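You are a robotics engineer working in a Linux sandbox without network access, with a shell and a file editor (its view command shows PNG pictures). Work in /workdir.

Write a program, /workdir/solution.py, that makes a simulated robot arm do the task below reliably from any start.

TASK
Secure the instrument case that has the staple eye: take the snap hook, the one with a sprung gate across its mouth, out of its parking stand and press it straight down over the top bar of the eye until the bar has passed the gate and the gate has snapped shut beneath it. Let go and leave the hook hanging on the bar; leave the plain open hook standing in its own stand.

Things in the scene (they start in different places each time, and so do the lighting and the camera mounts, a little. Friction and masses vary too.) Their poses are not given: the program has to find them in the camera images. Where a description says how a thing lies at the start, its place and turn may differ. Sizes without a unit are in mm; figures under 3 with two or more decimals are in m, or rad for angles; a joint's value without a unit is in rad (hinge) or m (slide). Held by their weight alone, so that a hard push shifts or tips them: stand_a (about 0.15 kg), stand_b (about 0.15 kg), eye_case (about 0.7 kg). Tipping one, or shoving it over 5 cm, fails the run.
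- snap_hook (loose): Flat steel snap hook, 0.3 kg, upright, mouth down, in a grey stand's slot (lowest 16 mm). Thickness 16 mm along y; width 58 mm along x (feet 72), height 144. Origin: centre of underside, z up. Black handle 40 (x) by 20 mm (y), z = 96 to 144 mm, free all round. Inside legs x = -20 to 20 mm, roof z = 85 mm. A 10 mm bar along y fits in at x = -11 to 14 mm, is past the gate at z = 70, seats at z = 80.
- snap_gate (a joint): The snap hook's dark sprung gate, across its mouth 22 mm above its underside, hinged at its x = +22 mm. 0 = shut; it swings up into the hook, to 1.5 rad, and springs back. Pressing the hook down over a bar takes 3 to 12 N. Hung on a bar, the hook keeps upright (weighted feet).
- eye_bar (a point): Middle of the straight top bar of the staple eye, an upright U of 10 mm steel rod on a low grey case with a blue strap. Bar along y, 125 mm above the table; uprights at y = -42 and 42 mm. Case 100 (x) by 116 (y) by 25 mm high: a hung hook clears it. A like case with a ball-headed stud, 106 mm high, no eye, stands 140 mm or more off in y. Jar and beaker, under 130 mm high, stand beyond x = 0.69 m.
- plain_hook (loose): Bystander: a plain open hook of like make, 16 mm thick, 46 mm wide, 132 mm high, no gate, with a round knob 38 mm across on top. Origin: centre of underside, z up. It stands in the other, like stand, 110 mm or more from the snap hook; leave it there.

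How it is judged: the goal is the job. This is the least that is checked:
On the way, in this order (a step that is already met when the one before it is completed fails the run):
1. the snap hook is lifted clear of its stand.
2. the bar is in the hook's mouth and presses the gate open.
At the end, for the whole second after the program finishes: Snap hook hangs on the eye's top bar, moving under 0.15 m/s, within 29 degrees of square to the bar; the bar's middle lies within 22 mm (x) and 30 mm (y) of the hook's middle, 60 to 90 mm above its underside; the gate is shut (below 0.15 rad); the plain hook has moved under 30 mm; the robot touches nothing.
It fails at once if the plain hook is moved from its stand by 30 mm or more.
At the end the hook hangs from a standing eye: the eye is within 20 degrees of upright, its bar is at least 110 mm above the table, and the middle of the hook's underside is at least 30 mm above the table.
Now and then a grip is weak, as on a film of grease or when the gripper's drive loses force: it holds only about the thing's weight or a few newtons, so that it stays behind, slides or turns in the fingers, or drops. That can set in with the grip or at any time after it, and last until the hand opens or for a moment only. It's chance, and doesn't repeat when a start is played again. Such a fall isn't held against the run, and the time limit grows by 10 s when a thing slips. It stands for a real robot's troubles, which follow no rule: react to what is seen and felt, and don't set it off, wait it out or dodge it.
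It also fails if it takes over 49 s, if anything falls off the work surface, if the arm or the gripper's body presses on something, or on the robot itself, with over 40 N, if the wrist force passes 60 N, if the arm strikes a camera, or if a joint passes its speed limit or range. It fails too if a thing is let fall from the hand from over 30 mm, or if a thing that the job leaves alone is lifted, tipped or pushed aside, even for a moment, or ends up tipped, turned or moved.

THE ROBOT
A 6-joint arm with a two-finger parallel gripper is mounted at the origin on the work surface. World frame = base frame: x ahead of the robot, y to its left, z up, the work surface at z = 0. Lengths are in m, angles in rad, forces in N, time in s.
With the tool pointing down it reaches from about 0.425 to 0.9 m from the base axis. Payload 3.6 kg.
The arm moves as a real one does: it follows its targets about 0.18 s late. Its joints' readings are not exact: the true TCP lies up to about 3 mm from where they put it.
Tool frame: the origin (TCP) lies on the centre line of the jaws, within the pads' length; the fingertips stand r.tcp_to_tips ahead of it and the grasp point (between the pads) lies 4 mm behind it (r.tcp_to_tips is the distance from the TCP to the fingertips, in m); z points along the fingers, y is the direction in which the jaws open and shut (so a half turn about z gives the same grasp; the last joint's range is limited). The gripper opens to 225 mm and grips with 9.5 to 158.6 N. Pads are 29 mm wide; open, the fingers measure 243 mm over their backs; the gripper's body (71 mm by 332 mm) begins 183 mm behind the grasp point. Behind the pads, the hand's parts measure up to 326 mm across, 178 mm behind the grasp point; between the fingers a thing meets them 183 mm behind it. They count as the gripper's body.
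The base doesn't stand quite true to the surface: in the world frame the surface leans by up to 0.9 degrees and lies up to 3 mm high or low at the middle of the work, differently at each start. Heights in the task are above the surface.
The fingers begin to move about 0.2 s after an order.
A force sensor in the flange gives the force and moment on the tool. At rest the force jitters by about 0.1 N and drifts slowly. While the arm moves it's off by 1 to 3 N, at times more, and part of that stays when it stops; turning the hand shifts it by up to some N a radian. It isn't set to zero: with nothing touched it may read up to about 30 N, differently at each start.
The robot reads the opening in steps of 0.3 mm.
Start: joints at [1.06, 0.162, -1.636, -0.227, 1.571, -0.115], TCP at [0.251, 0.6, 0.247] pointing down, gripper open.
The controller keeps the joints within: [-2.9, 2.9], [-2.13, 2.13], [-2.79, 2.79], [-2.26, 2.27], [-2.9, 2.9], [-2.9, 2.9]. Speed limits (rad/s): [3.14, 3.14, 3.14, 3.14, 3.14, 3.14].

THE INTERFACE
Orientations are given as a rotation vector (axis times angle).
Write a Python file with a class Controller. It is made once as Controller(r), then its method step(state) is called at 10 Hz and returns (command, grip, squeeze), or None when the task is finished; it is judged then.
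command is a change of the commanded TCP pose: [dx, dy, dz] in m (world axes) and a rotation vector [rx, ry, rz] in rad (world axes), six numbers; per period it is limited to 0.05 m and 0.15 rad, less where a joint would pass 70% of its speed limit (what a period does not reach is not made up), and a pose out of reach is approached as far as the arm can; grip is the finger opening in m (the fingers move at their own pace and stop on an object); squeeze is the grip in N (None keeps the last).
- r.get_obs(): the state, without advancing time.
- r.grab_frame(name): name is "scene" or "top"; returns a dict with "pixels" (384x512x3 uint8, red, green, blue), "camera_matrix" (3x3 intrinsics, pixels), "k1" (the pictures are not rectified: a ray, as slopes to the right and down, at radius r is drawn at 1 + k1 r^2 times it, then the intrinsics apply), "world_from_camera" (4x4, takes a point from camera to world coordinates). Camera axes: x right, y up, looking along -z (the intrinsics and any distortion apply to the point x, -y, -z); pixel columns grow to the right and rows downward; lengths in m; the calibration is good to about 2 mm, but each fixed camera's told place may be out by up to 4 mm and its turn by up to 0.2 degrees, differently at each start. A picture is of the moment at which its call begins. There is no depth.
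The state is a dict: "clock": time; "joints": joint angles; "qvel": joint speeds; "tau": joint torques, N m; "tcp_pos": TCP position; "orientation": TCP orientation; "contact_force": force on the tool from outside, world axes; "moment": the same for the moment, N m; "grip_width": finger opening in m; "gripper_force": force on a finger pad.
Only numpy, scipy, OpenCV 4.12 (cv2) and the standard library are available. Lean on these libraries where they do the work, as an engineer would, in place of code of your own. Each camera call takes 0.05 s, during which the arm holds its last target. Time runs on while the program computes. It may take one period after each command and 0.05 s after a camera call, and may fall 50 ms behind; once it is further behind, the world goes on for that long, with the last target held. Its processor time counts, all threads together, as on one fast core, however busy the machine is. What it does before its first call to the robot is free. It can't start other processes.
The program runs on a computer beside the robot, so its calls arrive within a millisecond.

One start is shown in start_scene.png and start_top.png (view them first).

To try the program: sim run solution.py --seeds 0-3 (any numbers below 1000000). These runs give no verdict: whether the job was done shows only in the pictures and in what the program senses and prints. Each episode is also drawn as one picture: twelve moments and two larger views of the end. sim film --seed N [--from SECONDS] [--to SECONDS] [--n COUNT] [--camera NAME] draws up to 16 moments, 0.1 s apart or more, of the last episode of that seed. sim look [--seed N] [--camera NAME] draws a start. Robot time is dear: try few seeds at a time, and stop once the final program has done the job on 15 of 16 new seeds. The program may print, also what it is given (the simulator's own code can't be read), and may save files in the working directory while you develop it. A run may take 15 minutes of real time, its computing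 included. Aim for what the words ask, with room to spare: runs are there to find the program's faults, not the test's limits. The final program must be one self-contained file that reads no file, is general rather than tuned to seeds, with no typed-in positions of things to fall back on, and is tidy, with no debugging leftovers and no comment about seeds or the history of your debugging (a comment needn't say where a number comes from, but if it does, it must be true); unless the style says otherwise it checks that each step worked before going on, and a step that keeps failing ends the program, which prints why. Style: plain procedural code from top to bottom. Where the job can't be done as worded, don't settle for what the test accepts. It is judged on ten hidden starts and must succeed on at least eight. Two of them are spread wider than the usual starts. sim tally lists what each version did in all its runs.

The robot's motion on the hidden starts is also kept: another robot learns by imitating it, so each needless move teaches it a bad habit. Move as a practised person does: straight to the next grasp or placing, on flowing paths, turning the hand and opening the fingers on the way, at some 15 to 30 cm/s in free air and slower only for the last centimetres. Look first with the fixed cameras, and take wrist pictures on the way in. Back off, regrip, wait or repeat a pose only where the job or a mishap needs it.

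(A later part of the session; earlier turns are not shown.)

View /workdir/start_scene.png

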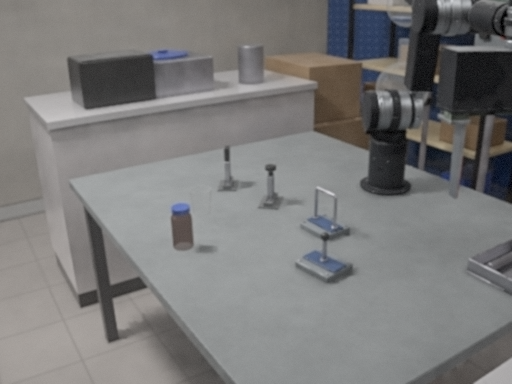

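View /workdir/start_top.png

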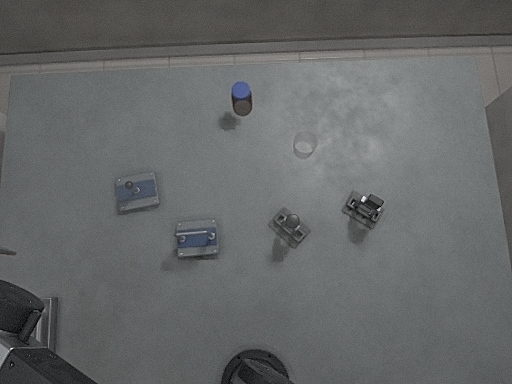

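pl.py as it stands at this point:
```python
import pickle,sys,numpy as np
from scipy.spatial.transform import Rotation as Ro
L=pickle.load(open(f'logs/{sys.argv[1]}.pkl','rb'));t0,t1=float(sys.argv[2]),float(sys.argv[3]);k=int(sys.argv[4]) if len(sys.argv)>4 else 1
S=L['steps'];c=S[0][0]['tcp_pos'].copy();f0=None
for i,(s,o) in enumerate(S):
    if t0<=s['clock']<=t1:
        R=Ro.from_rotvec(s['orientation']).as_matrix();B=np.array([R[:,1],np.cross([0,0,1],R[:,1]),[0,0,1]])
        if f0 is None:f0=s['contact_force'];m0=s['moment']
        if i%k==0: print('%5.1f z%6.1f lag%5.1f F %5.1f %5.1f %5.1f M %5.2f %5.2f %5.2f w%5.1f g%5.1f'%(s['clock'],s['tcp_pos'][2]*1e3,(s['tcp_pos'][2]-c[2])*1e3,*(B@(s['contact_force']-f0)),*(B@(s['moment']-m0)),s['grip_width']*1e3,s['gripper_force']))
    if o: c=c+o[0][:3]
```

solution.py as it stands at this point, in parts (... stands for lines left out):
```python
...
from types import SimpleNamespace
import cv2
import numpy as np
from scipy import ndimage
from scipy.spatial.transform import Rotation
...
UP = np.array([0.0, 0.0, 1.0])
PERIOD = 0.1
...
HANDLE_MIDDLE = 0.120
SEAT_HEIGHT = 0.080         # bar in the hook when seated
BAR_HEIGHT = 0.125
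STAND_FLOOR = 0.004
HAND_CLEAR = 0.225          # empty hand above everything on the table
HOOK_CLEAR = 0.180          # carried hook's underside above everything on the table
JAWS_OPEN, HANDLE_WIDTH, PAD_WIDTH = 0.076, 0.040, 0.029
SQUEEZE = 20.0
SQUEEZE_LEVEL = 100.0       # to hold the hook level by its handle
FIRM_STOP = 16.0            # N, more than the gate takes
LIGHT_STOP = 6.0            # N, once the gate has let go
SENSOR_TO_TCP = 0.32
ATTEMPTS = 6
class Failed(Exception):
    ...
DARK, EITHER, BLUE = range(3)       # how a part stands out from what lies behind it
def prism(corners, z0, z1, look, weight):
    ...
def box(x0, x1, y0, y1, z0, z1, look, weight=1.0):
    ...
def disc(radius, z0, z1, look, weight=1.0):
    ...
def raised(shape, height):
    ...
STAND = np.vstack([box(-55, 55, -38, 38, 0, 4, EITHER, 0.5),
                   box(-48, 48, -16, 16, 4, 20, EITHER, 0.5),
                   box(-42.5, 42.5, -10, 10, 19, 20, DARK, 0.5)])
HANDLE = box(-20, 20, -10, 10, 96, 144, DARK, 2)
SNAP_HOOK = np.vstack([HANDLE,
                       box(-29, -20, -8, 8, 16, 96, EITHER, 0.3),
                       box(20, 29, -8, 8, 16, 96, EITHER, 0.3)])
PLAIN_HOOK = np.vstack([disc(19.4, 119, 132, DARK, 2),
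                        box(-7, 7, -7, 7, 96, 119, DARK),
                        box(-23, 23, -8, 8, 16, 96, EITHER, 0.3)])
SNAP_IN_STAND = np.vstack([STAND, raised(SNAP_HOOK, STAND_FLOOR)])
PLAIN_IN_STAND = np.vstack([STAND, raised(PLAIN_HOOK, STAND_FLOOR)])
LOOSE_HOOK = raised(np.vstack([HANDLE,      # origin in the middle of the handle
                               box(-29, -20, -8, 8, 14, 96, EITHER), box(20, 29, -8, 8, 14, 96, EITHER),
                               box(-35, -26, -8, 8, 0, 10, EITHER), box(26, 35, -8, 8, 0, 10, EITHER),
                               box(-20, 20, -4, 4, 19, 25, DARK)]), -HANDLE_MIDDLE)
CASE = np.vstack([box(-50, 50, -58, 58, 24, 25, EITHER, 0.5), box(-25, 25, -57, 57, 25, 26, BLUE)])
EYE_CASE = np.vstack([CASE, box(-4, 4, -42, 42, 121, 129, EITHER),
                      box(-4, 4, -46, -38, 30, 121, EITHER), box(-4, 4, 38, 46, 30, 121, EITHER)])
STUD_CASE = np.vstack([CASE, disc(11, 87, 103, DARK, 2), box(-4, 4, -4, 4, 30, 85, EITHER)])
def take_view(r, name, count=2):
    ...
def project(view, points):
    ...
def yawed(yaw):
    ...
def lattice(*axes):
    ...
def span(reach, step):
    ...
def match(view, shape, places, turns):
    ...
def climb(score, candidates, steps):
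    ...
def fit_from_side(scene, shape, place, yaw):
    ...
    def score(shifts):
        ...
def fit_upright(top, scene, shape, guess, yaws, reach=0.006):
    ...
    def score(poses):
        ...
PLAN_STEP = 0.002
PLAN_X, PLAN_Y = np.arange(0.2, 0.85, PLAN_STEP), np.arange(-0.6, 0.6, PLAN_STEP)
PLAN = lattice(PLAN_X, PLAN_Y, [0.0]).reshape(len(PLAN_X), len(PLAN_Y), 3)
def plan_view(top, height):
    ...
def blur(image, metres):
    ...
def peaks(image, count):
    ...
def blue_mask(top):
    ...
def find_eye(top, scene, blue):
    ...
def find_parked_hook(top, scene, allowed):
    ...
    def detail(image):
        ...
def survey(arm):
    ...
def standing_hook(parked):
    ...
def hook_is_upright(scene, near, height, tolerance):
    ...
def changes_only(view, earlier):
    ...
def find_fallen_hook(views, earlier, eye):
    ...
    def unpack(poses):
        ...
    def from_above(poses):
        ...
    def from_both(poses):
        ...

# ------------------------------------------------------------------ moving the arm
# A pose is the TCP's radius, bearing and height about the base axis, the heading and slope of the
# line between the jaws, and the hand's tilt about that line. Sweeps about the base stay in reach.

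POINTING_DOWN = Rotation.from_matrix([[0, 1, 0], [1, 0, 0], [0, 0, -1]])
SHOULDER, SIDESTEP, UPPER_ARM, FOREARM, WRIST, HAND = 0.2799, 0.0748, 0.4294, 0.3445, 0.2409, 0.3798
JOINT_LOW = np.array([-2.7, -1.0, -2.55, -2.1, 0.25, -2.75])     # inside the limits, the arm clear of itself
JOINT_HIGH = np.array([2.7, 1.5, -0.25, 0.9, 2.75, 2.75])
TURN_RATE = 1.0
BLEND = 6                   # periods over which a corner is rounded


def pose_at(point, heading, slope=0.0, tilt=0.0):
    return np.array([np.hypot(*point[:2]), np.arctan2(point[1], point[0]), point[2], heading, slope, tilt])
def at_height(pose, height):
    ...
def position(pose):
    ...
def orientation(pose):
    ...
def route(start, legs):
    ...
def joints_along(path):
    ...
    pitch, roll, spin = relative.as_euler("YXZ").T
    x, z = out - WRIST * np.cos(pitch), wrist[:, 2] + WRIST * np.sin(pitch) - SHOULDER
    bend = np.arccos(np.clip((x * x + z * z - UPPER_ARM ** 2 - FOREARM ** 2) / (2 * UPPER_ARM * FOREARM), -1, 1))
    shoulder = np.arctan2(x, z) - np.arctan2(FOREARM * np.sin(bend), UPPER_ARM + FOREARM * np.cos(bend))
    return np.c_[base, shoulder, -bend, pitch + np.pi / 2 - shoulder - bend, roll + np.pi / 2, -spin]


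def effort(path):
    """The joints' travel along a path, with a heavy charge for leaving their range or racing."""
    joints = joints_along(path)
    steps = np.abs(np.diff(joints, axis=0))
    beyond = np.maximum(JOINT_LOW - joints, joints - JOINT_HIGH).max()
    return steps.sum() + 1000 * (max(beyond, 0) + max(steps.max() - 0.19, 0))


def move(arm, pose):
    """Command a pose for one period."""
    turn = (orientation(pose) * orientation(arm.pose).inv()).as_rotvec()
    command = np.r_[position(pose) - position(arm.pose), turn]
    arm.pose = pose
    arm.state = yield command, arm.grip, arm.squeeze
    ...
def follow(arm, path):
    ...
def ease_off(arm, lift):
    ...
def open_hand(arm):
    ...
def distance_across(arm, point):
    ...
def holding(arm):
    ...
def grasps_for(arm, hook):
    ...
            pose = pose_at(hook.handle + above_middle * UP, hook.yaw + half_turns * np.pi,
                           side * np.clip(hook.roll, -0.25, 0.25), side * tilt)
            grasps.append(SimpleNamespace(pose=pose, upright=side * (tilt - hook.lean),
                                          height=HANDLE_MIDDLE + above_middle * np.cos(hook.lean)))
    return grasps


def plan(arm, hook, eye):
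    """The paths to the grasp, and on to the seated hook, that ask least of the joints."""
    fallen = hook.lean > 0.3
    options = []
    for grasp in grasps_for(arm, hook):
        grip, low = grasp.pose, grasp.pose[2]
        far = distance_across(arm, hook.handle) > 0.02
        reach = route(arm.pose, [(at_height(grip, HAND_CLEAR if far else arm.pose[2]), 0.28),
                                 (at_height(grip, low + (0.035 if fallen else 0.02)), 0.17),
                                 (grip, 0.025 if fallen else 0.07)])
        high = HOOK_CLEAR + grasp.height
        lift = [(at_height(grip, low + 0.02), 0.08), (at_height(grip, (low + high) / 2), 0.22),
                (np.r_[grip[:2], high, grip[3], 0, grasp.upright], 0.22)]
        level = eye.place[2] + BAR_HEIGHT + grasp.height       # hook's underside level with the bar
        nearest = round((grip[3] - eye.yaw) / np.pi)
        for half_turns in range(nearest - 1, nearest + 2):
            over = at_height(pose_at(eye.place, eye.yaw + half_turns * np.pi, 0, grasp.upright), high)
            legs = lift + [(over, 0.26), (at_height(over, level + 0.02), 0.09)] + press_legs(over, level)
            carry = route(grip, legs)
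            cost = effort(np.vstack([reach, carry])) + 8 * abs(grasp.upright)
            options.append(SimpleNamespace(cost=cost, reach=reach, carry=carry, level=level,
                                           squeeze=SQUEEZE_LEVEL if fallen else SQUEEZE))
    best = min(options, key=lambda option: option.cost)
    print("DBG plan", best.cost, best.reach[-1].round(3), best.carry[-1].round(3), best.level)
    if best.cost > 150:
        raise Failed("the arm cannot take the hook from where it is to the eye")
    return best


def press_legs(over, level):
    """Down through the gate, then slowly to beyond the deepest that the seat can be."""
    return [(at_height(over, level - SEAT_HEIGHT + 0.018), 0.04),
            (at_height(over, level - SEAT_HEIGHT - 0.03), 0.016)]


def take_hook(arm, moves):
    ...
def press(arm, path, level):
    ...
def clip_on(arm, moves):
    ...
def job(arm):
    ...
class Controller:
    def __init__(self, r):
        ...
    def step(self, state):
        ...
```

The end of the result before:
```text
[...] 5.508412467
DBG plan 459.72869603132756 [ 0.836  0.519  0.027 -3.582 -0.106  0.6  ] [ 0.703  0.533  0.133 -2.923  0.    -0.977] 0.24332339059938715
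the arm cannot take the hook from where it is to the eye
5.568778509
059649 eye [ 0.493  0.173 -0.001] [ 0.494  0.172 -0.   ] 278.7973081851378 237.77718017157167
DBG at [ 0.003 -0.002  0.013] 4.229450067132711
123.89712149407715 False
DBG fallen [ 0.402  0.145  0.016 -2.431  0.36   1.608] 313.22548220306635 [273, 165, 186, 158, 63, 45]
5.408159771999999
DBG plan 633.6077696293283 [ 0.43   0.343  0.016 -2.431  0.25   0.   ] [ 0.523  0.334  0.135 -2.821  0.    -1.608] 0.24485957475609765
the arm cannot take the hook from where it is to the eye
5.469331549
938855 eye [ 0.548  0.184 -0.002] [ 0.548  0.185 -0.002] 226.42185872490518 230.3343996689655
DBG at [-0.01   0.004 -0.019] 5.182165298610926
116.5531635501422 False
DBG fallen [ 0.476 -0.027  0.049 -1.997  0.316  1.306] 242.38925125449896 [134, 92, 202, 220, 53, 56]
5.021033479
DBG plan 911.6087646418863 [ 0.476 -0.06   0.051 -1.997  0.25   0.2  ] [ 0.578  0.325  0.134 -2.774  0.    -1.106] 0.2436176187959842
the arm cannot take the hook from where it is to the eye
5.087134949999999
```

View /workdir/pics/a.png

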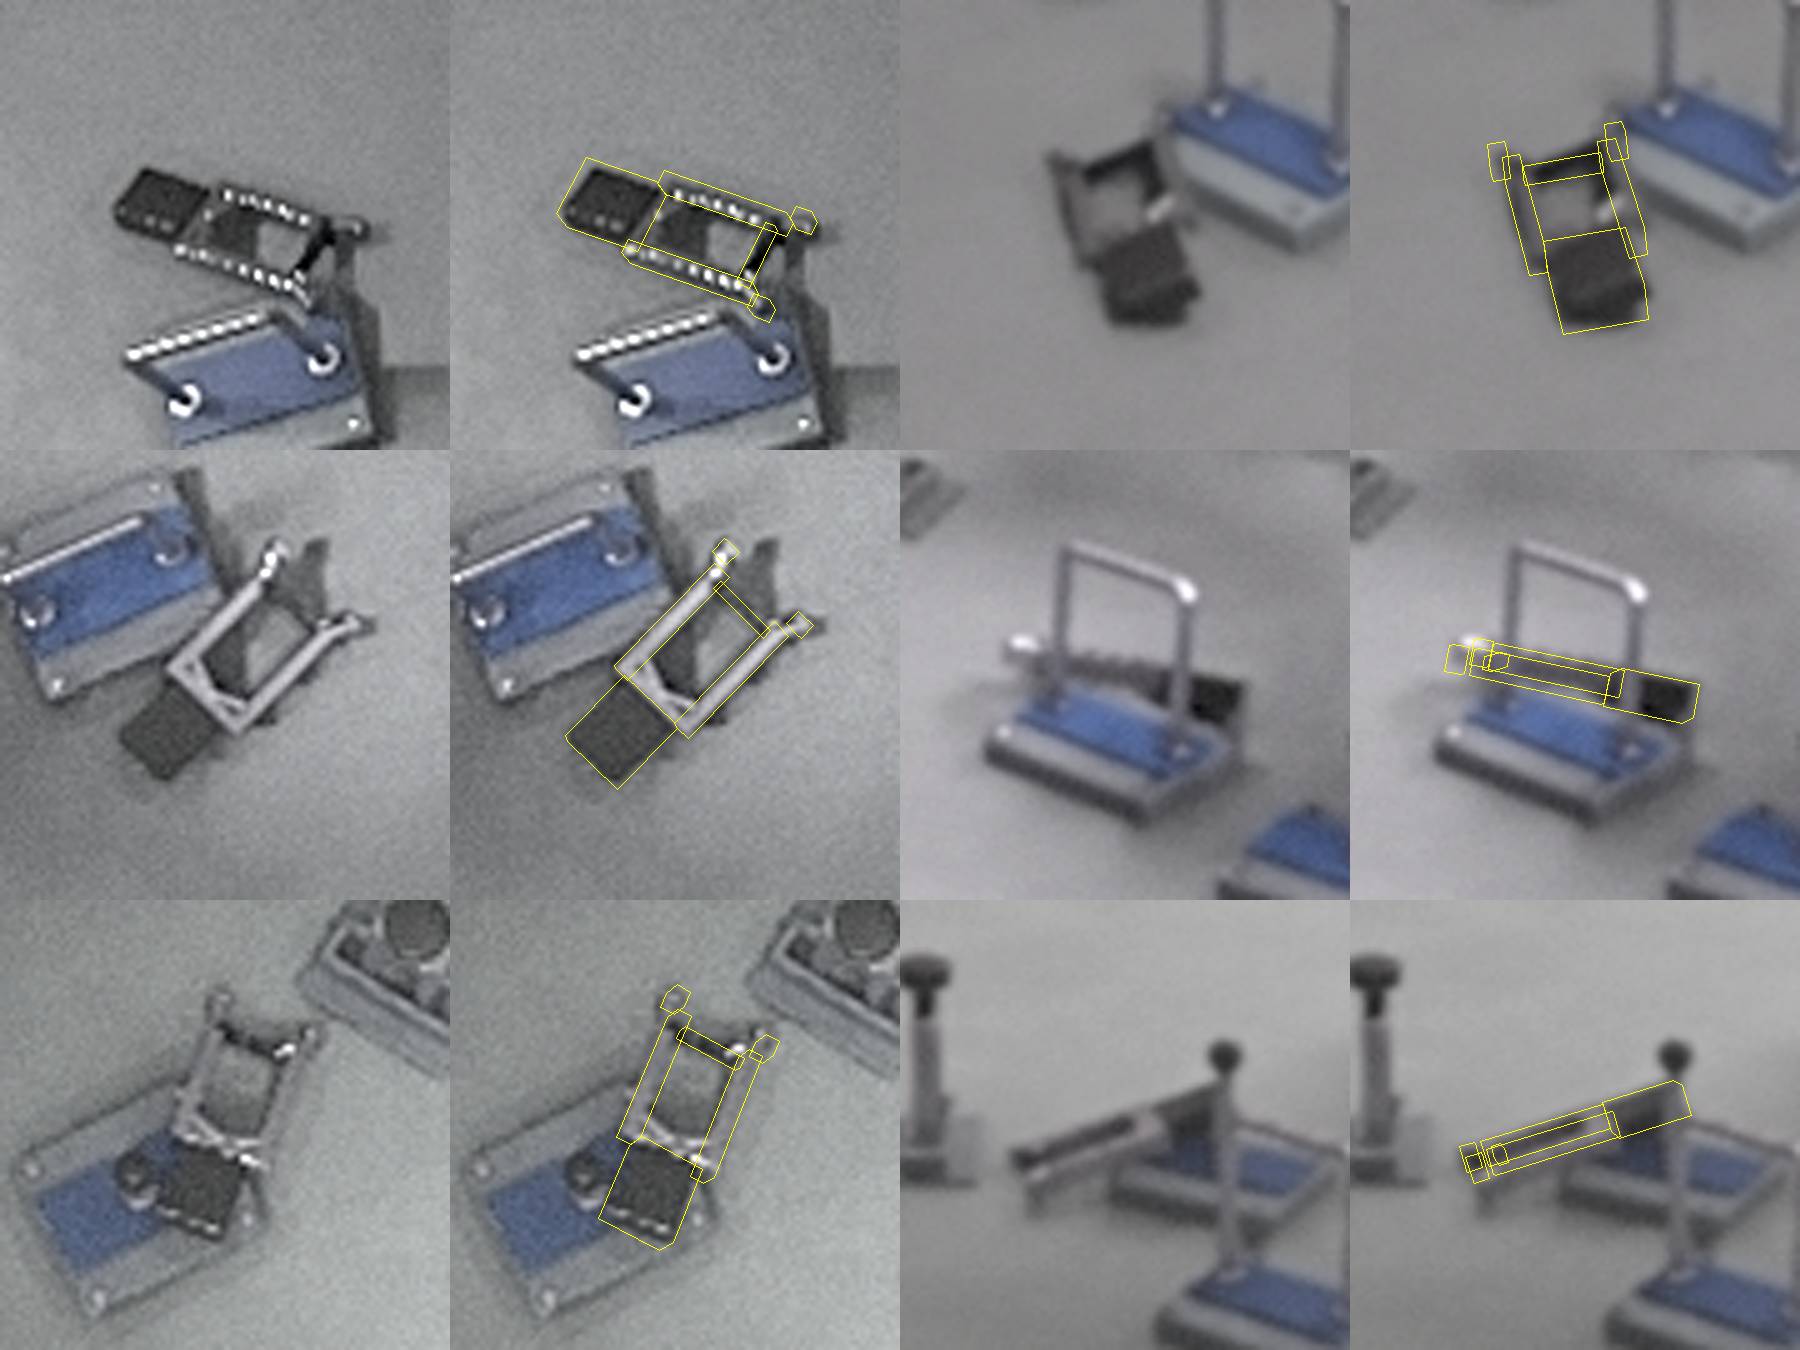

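```bash
cd /workdir; cat > pj.py <<'E'
import solution as S
from solution import *
np.set_printoptions(precision=2,suppress=True,linewidth=200)
e0=S.effort
def eff(p):
    j=joints_along(p);c=e0(p);print('%7.0f'%c,'end',p[-1][3:],'min',j.min(0),'max',j.max(0),'%.2f'%np.abs(np.diff(j,axis=0)).max());return c
S.effort=eff
arm=SimpleNamespace(r=SimpleNamespace(tcp_to_tips=.008),pose=pose_at([.25,.6,.246],-.396))
for h,e in (([.726,.412,.02,2.7,-.1,1.577],[.605,.357,.21]),([.402,.145,.016,-2.43,.36,1.6],[.494,.172,.32]),([.476,-.027,.049,-2,.3,1.3],[.548,.185,.37])):
    try: plan(arm,SimpleNamespace(handle=np.array(h[:3]),yaw=h[3],roll=h[4],lean=h[5]),SimpleNamespace(place=np.r_[e[:2],0],yaw=e[2]))
    except Failed: pass
E
python3 pj.py | awk '$1<2500 || /DBG/'
```

```text
    480 end [-2.93  0.   -0.98] min [-0.04  0.16 -2.02 -1.35  1.19 -0.1 ] max [ 1.06  1.35 -0.    0.97  2.55  2.59] 0.40
    753 end [ 0.21  0.   -0.98] min [ 0.02  0.16 -1.96 -1.34  0.81 -0.69] max [ 1.06  1.35 -0.    1.41  2.55  2.59] 0.40
    572 end [-2.93  0.   -1.18] min [-0.09  0.16 -2.1  -1.76  1.31 -0.1 ] max [ 1.06  1.33 -0.    0.83  2.75  2.52] 0.49
    941 end [ 0.21  0.   -1.18] min [-0.03  0.16 -2.03 -1.75  0.73 -0.49] max [ 1.06  1.33 -0.    1.55  2.75  2.52] 0.46
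   1016 end [-2.93  0.   -1.38] min [-0.12  0.16 -2.13 -2.2   1.44 -0.1 ] max [ 1.06  0.94 -0.38  0.76  2.94  2.52] 0.99
   1452 end [ 0.21  0.   -1.38] min [-0.06  0.16 -2.05 -2.18  0.67 -0.25] max [ 1.06  1.38 -0.    1.68  2.95  2.53] 0.84
    512 end [-2.93  0.    0.98] min [ 0.13  0.17 -2.24 -2.22  0.6  -0.82] max [ 1.05  1.35 -0.    0.97  2.25  2.45] 0.43
    503 end [0.21 0.   0.98] min [-0.04  0.17 -2.02 -1.35  1.32 -2.  ] max [ 1.05  1.35 -0.    0.97  2.55 -0.12] 0.43
    853 end [-2.93  0.    1.18] min [ 0.07  0.17 -2.21 -2.66  0.39 -0.82] max [ 1.05  1.33 -0.    1.39  2.41  2.65] 0.46
    570 end [0.21 0.   1.18] min [-0.09  0.17 -2.1  -1.76  1.41 -2.25] max [ 1.05  1.33 -0.    0.84  2.75 -0.12] 0.49
   1553 end [-2.93  0.    1.38] min [ 0.03  0.17 -2.07 -2.96  0.2  -0.82] max [ 1.05  1.38 -0.    1.61  2.55  2.89] 0.85
   1013 end [0.21 0.   1.38] min [-0.12  0.17 -2.13 -2.2   1.52 -2.63] max [ 1.05  0.94 -0.41  0.76  2.94 -0.12] 0.99
DBG plan 487.6902432255303 [ 0.83  0.52  0.03 -3.58 -0.1   0.6 ] [ 0.7   0.53  0.14 -2.93  0.   -0.98] 0.24495167369085052
   1374 end [-2.82  0.   -1.  ] min [-0.34 -0.52 -3.09 -3.29  0.98 -0.11] max [ 1.05  1.51 -1.34  0.83  2.3   1.52] 0.36
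   1383 end [ 0.32  0.   -1.  ] min [-0.24 -0.52 -3.09 -3.29  0.7  -0.86] max [ 1.05  1.51 -0.    1.58  2.02  1.52] 0.36
   1759 end [-2.82  0.   -1.2 ] min [-0.38 -0.51 -3.14 -3.49  1.25 -0.11] max [ 1.05  1.57 -1.19  1.04  2.36  1.31] 0.54
   1767 end [ 0.32  0.   -1.2 ] min [-0.28 -0.51 -3.14 -3.49  0.6  -0.6 ] max [ 1.05  1.57 -0.    1.7   2.06  1.31] 0.54
   1165 end [-2.82  0.   -1.4 ] min [-0.41 -0.55 -3.14 -3.13  1.51 -0.11] max [ 1.05  1.25 -1.02  1.26  2.4   1.1 ] 0.30
   1283 end [ 0.32  0.   -1.4 ] min [-0.31 -0.55 -3.14 -3.13  0.54 -0.29] max [ 1.05  1.25 -0.    1.82  2.08  1.1 ] 0.41
    608 end [-2.82  0.   -1.6 ] min [-0.41 -0.54 -2.95 -1.97  1.57 -0.11] max [ 1.05  0.94 -0.85  1.49  2.41  0.9 ] 0.17
   1271 end [ 0.32  0.   -1.6 ] min [-0.33 -0.54 -2.95 -1.97  0.52 -0.11] max [ 1.05  1.29 -0.    1.94  2.1   0.9 ] 0.40
   2344 end [-2.82  0.    1.  ] min [-0.67 -1.03 -3.14 -3.63  0.57 -2.73] max [ 1.05  1.51 -1.4   0.83  2.57  2.28] 0.96
   1374 end [0.32 0.   1.  ] min [-0.34 -0.52 -3.09 -3.29  0.98 -2.72] max [ 1.05  1.51 -1.34  0.83  2.3  -0.13] 0.36
   1759 end [0.32 0.   1.2 ] min [-0.38 -0.51 -3.14 -3.49  1.22 -2.86] max [ 1.05  1.57 -1.19  1.04  2.36 -0.13] 0.54
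   1165 end [0.32 0.   1.4 ] min [-0.41 -0.54 -3.14 -3.13  1.4  -3.  ] max [ 1.05  1.25 -1.02  1.26  2.4  -0.13] 0.30
DBG plan 620.8608119613284 [ 0.43  0.35  0.02 -2.43  0.25  0.  ] [ 0.52  0.34  0.14 -2.82  0.   -1.6 ] 0.2449708004776987
   1513 end [-2.77  0.   -0.9 ] min [-0.39 -0.45 -3.14 -3.39  1.57 -0.11] max [ 1.05  1.4  -0.56  1.19  2.26  0.71] 0.39
   1518 end [ 0.37  0.   -0.9 ] min [-0.39 -0.45 -3.14 -3.39  0.73 -1.08] max [ 1.05  1.4  -0.    1.51  1.78  0.14] 0.39
    903 end [-2.77  0.   -1.1 ] min [-0.41 -0.4  -2.8  -1.63  1.57 -0.11] max [ 1.05  1.03 -0.    1.61  2.34  0.52] 0.36
    926 end [ 0.37  0.   -1.1 ] min [-0.41 -0.4  -2.8  -1.63  0.6  -0.85] max [ 1.05  1.06 -0.    1.62  1.81  0.07] 0.38
   1047 end [-2.77  0.   -1.3 ] min [-0.42 -0.27 -2.54 -1.02  1.57 -0.11] max [ 1.05  1.13 -0.    1.73  2.4   0.31] 0.40
   1047 end [ 0.37  0.   -1.3 ] min [-0.42 -0.27 -2.54 -1.02  0.5  -0.54] max [ 1.05  1.15 -0.    1.72  1.82  0.02] 0.40
   1535 end [-2.77  0.    0.9 ] min [-0.68 -0.5  -3.14 -3.39  0.67 -3.08] max [ 1.05  1.4  -0.64  1.16  2.47  2.06] 0.39
   1516 end [0.37 0.   0.9 ] min [-0.39 -0.44 -3.14 -3.39  1.34 -3.08] max [ 1.05  1.4  -0.56  1.19  2.26 -0.13] 0.39
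    906 end [0.37 0.   1.1 ] min [-0.41 -0.41 -2.8  -1.63  1.45 -3.11] max [ 1.05  1.03 -0.    1.61  2.34 -0.13] 0.36
DBG plan 912.0885482985236 [ 0.48 -0.06  0.05 -2.    0.25  0.2 ] [ 0.58  0.33  0.14 -2.77  0.   -1.1 ] 0.2454945374212263
```

```bash
cd /workdir; python3 - <<'E'
s=open('solution.py').read()
def rep(a,b):
    global s
    assert a in s,a
    s=s.replace(a,b)
def between(a,b,new):
    global s
    i=s.index(a);j=s.index(b,i);s=s[:i]+new+s[j:]
rep('[-2.7, -1.0, -2.55, -2.1, 0.25, -2.75]','[-2.7, -1.0, -2.7, -2.15, 0.25, -2.8]')
rep('[2.7, 1.5, -0.25, 0.9, 2.75, 2.75]','[2.7, 1.5, -0.2, 1.4, 2.8, 2.8]')
between('def effort','def move(','''def effort(path):
    """The joints' travel along a path; infinite if one would leave its range or race."""
    joints = joints_along(path)
    steps = np.abs(np.diff(joints, axis=0))
    possible = np.all((JOINT_LOW < joints) & (joints < JOINT_HIGH)) and np.all(steps < 0.2)
    return steps.sum() if possible else np.inf


''')
between('def plan(arm','def press_legs','''def carries(grasp, over, level, fallen):
    """Paths from the grasp to the pose over the bar and on down. A fallen hook is turned upright
    on the way, for which there is a choice of halfway poses."""
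    grip = grasp.pose
    unseat = [(at_height(grip, grip[2] + 0.02), 0.08)]
    ending = [(over, 0.26), (at_height(over, level + 0.02), 0.09)] + press_legs(over, level)
    if not fallen:
        return [route(grip, unseat + [(at_height(grip, over[2]), 0.22)] + ending)]
    lifted = at_height(grip, max(HOOK_CLEAR, grip[2] + 0.12))
    paths = []
    for radius, turned, tilted in lattice((0.55, 0.7), (0.15, 0.5, 0.85), (0.15, 0.5, 0.85)):
        halfway = np.r_[radius, (lifted + (over - lifted) * [0, 0.5, 0.5 + tilted / 2, turned, 1, tilted])[1:]]
        paths.append(route(grip, unseat + [(lifted, 0.2), (halfway, 0.22)] + ending))
    return paths


def plan(arm, hook, eye):
    """The paths to the grasp, and on to the seated hook, that ask least of the joints."""
    fallen = hook.lean > 0.3
    far = distance_across(arm, hook.handle) > 0.02
    best = SimpleNamespace(cost=np.inf)
    for grasp in grasps_for(arm, hook):
        grip = grasp.pose
        reach = route(arm.pose, [(at_height(grip, HAND_CLEAR if far else arm.pose[2]), 0.28),
                                 (at_height(grip, grip[2] + (0.035 if fallen else 0.02)), 0.17),
                                 (grip, 0.025 if fallen else 0.07)])
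        reach_cost = effort(reach) + 8 * abs(grasp.upright)
        level = eye.place[2] + BAR_HEIGHT + grasp.height       # TCP height with the underside at the bar
        nearest = round((grip[3] - eye.yaw) / np.pi)
        for half_turns in range(nearest - 1, nearest + 2):
            over = pose_at(eye.place, eye.yaw + half_turns * np.pi, 0, grasp.upright)
            over = at_height(over, HOOK_CLEAR + grasp.height)
            if reach_cost + effort(over[None]) >= best.cost:
                continue
            for carry in carries(grasp, over, level, fallen):
                cost = reach_cost + effort(carry)
                if cost < best.cost:
                    best = SimpleNamespace(cost=cost, reach=reach, carry=carry, level=level,
                                           squeeze=SQUEEZE_LEVEL if fallen else SQUEEZE)
    if best.cost == np.inf:
        raise Failed("the arm cannot take the hook from where it is to the eye")
    print("DBG plan", best.cost, best.reach[-1].round(3), best.carry[-1].round(3), best.level)
    return best


''')
open('solution.py','w').write(s)
E
cat > pj.py <<'E'
import solution as S,time
from solution import *
np.set_printoptions(precision=2,suppress=True,linewidth=200)
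arm=SimpleNamespace(r=SimpleNamespace(tcp_to_tips=.008),pose=pose_at([.25,.6,.246],-.396))
def tr(h,e):
    try: return plan(arm,SimpleNamespace(handle=np.array(h[:3]),yaw=h[3],roll=h[4],lean=h[5]),SimpleNamespace(place=np.r_[e[:2],0],yaw=e[2]))
    except Failed as x: S.print('fail')
S.print=print
for h,e in (([.726,.412,.02,2.7,-.1,1.577],[.605,.357,.21]),([.402,.145,.016,-2.43,.36,1.6],[.494,.172,.32]),([.476,-.027,.049,-2,.3,1.3],[.548,.185,.37])): tr(h,e)
S.print=lambda *a:0
g=np.random.default_rng(0);ok=[];t=time.time()
for i in range(100):
    r,b,R,B=g.uniform([.42,-.4,.45,.05],[.75,.6,.7,.6]);y=g.uniform(-np.pi,np.pi)
    p=tr([r*np.cos(b),r*np.sin(b),.01,y,0,1.57],[R*np.cos(B),R*np.sin(B),B+g.uniform(-.45,.45)]);ok.append(p is not None)
    if not p: print(np.array([r,b,(y-b-np.pi/2+np.pi)%(2*np.pi)-np.pi,R,B]))
print(np.mean(ok),(time.time()-t)/100)
ok=[]
for i in range(200):
    r,b,R,B=g.uniform([.39,-.9,.39,-.1],[.8,0,.8,.9])
    p=tr([r*np.cos(b),r*np.sin(b),.124,g.uniform(-3.2,3.2),0,0],[R*np.cos(B),R*np.sin(B),g.uniform(-3.2,3.2)]);ok.append(p is not None)
    if not p: print(r,R)
print(np.mean(ok))
E
python3 pj.py
```

```text
DBG plan 25.113860120978067 [ 0.83  0.52  0.02 -0.44  0.1  -0.2 ] [0.7  0.53 0.14 0.21 0.   1.38] 0.2449769148041056
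fail
DBG plan 21.766787706765296 [ 0.48 -0.06  0.05 -2.    0.25  0.  ] [ 0.58  0.33  0.14 -2.77  0.   -1.3 ] 0.2447666094654159
[ 0.47 -0.09 -2.48  0.63  0.55]
[0.44 0.37 3.05 0.66 0.27]
0.98 0.18016337394714355
1.0
```

```bash
cd /workdir; mk(){ (cat solution.py; echo "DROP=$1"; cat wrap.py) > dev.py; }; mk 0; sim run dev.py --seeds 2,6,20,21
```

```text
seed 2: ran (16.24 s, 1.79 s of it while the program computed)
  peaks (forces smoothed over 0.04 s; joint_speed as a share of its limit): {'wrist_N': 9.67, 'joint_speed': 0.22}
  printed:
    LOG 511145
    DBG [ 0.6051  0.357  -0.0016] [ 0.5002 -0.2502  0.1211]
    DBG plan 8.499116593207473 [ 0.559 -0.464  0.115 -2.455  0.     0.   ] [ 0.703  0.533  0.127 -2.93   0.     0.   ] 0.2373737917331776
    INJECT drop 9.1583 [0.64120596 0.14333619 0.29546993]
    The hook slipped from the hand.
    DBG at [-0.0137  0.0107 -0.0145] 15.133758835587651
    DBG at [-0.0146  0.0115 -0.0161] 13.903023277595636
    DBG refit 281.1248536781641 100.56578260045498
    DBG at [ 0.017  -0.0093  0.0171] 7.205978636443615
    DBG fallen [ 0.723  0.409  0.02   2.702 -0.344  1.59 ] 325.21761076152325 [309, 185, 168, 120, 157, 129]
    Giving up: the arm cannot take the hook from where it is to the eye.
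seed 6: stopped at 18.72 s: the force at the wrist passed 60 N (18.72 s, 1.82 s of it while the program computed)
  peaks (forces smoothed over 0.04 s; joint_speed as a share of its limit): {'wrist_N': 80.41, 'joint_speed': 0.24}
  printed:
    LOG 938855
    DBG [ 0.5482  0.1842 -0.002 ] [ 0.608  -0.3725  0.1243]
    DBG plan 7.538971657929548 [ 0.713 -0.55   0.118 -2.447  0.     0.   ] [ 0.578  0.324  0.127 -2.774  0.     0.   ] 0.2370221168131721
    INJECT drop 8.8333 [ 0.64627595 -0.15139267  0.29598746]
    The hook slipped from the hand.
    DBG at [-0.0159  0.0111 -0.013 ] 9.211717471294106
    DBG at [-0.0156  0.0109 -0.013 ] 10.420058743655682
    DBG refit 227.6572331006173 116.27921065990813
    DBG at [ 0.0175 -0.0075 -0.0093] 4.756304723769426
    DBG fallen [ 0.473 -0.042  0.045 -1.576  0.27   1.319] 255.12075291294605 [233, 228, 145, 96, 158, 135]
    DBG plan 21.952644874994803 [ 0.474 -0.089  0.047 -1.576  0.25   0.2  ] [ 0.578  0.325  0.134 -2.774  0.    -1.119] 0.2436193775546901
seed 20: stopped at 15.62 s: the force at the wrist passed 60 N (15.62 s, 2.06 s of it while the program computed)
  peaks (forces smoothed over 0.04 s; joint_speed as a share of its limit): {'wrist_N': 70.14, 'joint_speed': 0.34}
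  printed:
    LOG 707684
    DBG [ 0.4061  0.1816 -0.0026] [ 0.4158 -0.0995  0.125 ]
    DBG plan 8.02826281380382 [ 0.428 -0.235  0.119 -2.341  0.     0.   ] [ 0.445  0.42   0.126 -2.869  0.     0.   ] 0.23642477276306323
    INJECT drop 7.0083 [ 0.42869214 -0.04062405  0.28937538]
    The hook slipped from the hand.
    DBG at [ 0.0094 -0.0079 -0.0194] 20.35152638442814
    DBG at [ 0.0131 -0.011  -0.006 ] 18.262390093505385
    DBG refit 263.7795483562222 114.57142989188432
    DBG at [ 0.0009 -0.0006 -0.0078] 5.646248163562268
    DBG fallen [ 0.448  0.168  0.035 -2.922 -0.06   1.34 ] 292.3317631781101 [260, 281, 202, 147, 153, 120]
    DBG plan 16.113181237434247 [ 0.477  0.358  0.042  0.22   0.06  -0.6  ] [0.447 0.44  0.134 0.273 0.    0.74 ] 0.24417429466150734
seed 21: ran (16.6 s, 1.65 s of it while the program computed)
  peaks (forces smoothed over 0.04 s; joint_speed as a share of its limit): {'wrist_N': 9.08, 'joint_speed': 0.2}
  printed:
    LOG 445491
    DBG [0.3967 0.2269 0.0004] [ 0.5786 -0.3692  0.1263]
    DBG plan 8.357156969141005 [ 0.686 -0.568  0.12  -3.043  0.     0.   ] [ 0.457  0.52   0.129 -2.879  0.     0.   ] 0.23939844784673567
    INJECT drop 9.5 [0.54920876 0.04652637 0.29857043]
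    The hook slipped from the hand.
    DBG at [ 0.0122 -0.0109 -0.0081] 8.677349261194468
    DBG at [ 0.0121 -0.0107 -0.0079] 11.953062691166997
    DBG refit 230.0416635866277 134.26034989096223
    DBG at [-0.0176  0.008  -0.0175] 5.4156445095548404
    DBG fallen [ 0.264  0.121  0.015 -1.653  0.12   1.577] 306.73789725638926 [262, 194, 185, 141, 131, 137]
    Giving up: the arm cannot take the hook from where it is to the eye.
seed 2 drawn, picture: /workdir/pics/film_31_2.png
seed 6 drawn, picture: /workdir/pics/film_31_6.png
seed 20 drawn, picture: /workdir/pics/film_31_20.png
seed 21 drawn, picture: /workdir/pics/film_31_21.png
4 run
```

```bash
cd /workdir; python3 fo.py 511145 938855 707684 445491 >/dev/null;  python3 pl.py 938855 17.5 19; python3 pl.py 707684 14.5 16; sim film --seed 20 --from 14.9 --to 15.6 --n 4
```

View /workdir/pics/a.png

View /workdir/pics/film_31_20.png

```text
 17.6 z 228.8 lag  4.8 F   0.0   0.0   0.0 M  0.00  0.00  0.00 w 75.9 g  0.0
 17.7 z 226.7 lag  8.4 F  -0.7  -3.9  -0.4 M -0.06 -0.07 -0.01 w 75.9 g  0.0
 17.8 z 220.6 lag 10.9 F  -0.1  -2.2   0.8 M -0.28 -0.05  0.01 w 75.9 g  0.0
 17.9 z 213.6 lag 15.1 F  -0.7  -1.0   2.4 M -0.22 -0.07 -0.01 w 75.9 g  0.0
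 18.0 z 204.7 lag 20.1 F   0.8  -3.2   1.0 M -0.29 -0.13 -0.01 w 75.9 g  0.0
 18.1 z 194.9 lag 26.9 F   0.1  -2.7   3.4 M -0.30 -0.03 -0.01 w 75.9 g  0.0
 18.2 z 180.8 lag 29.8 F   1.3  -2.5   1.7 M -0.30 -0.02  0.00 w 75.9 g  0.0
picture: /workdir/pics/part_1_20.png
```

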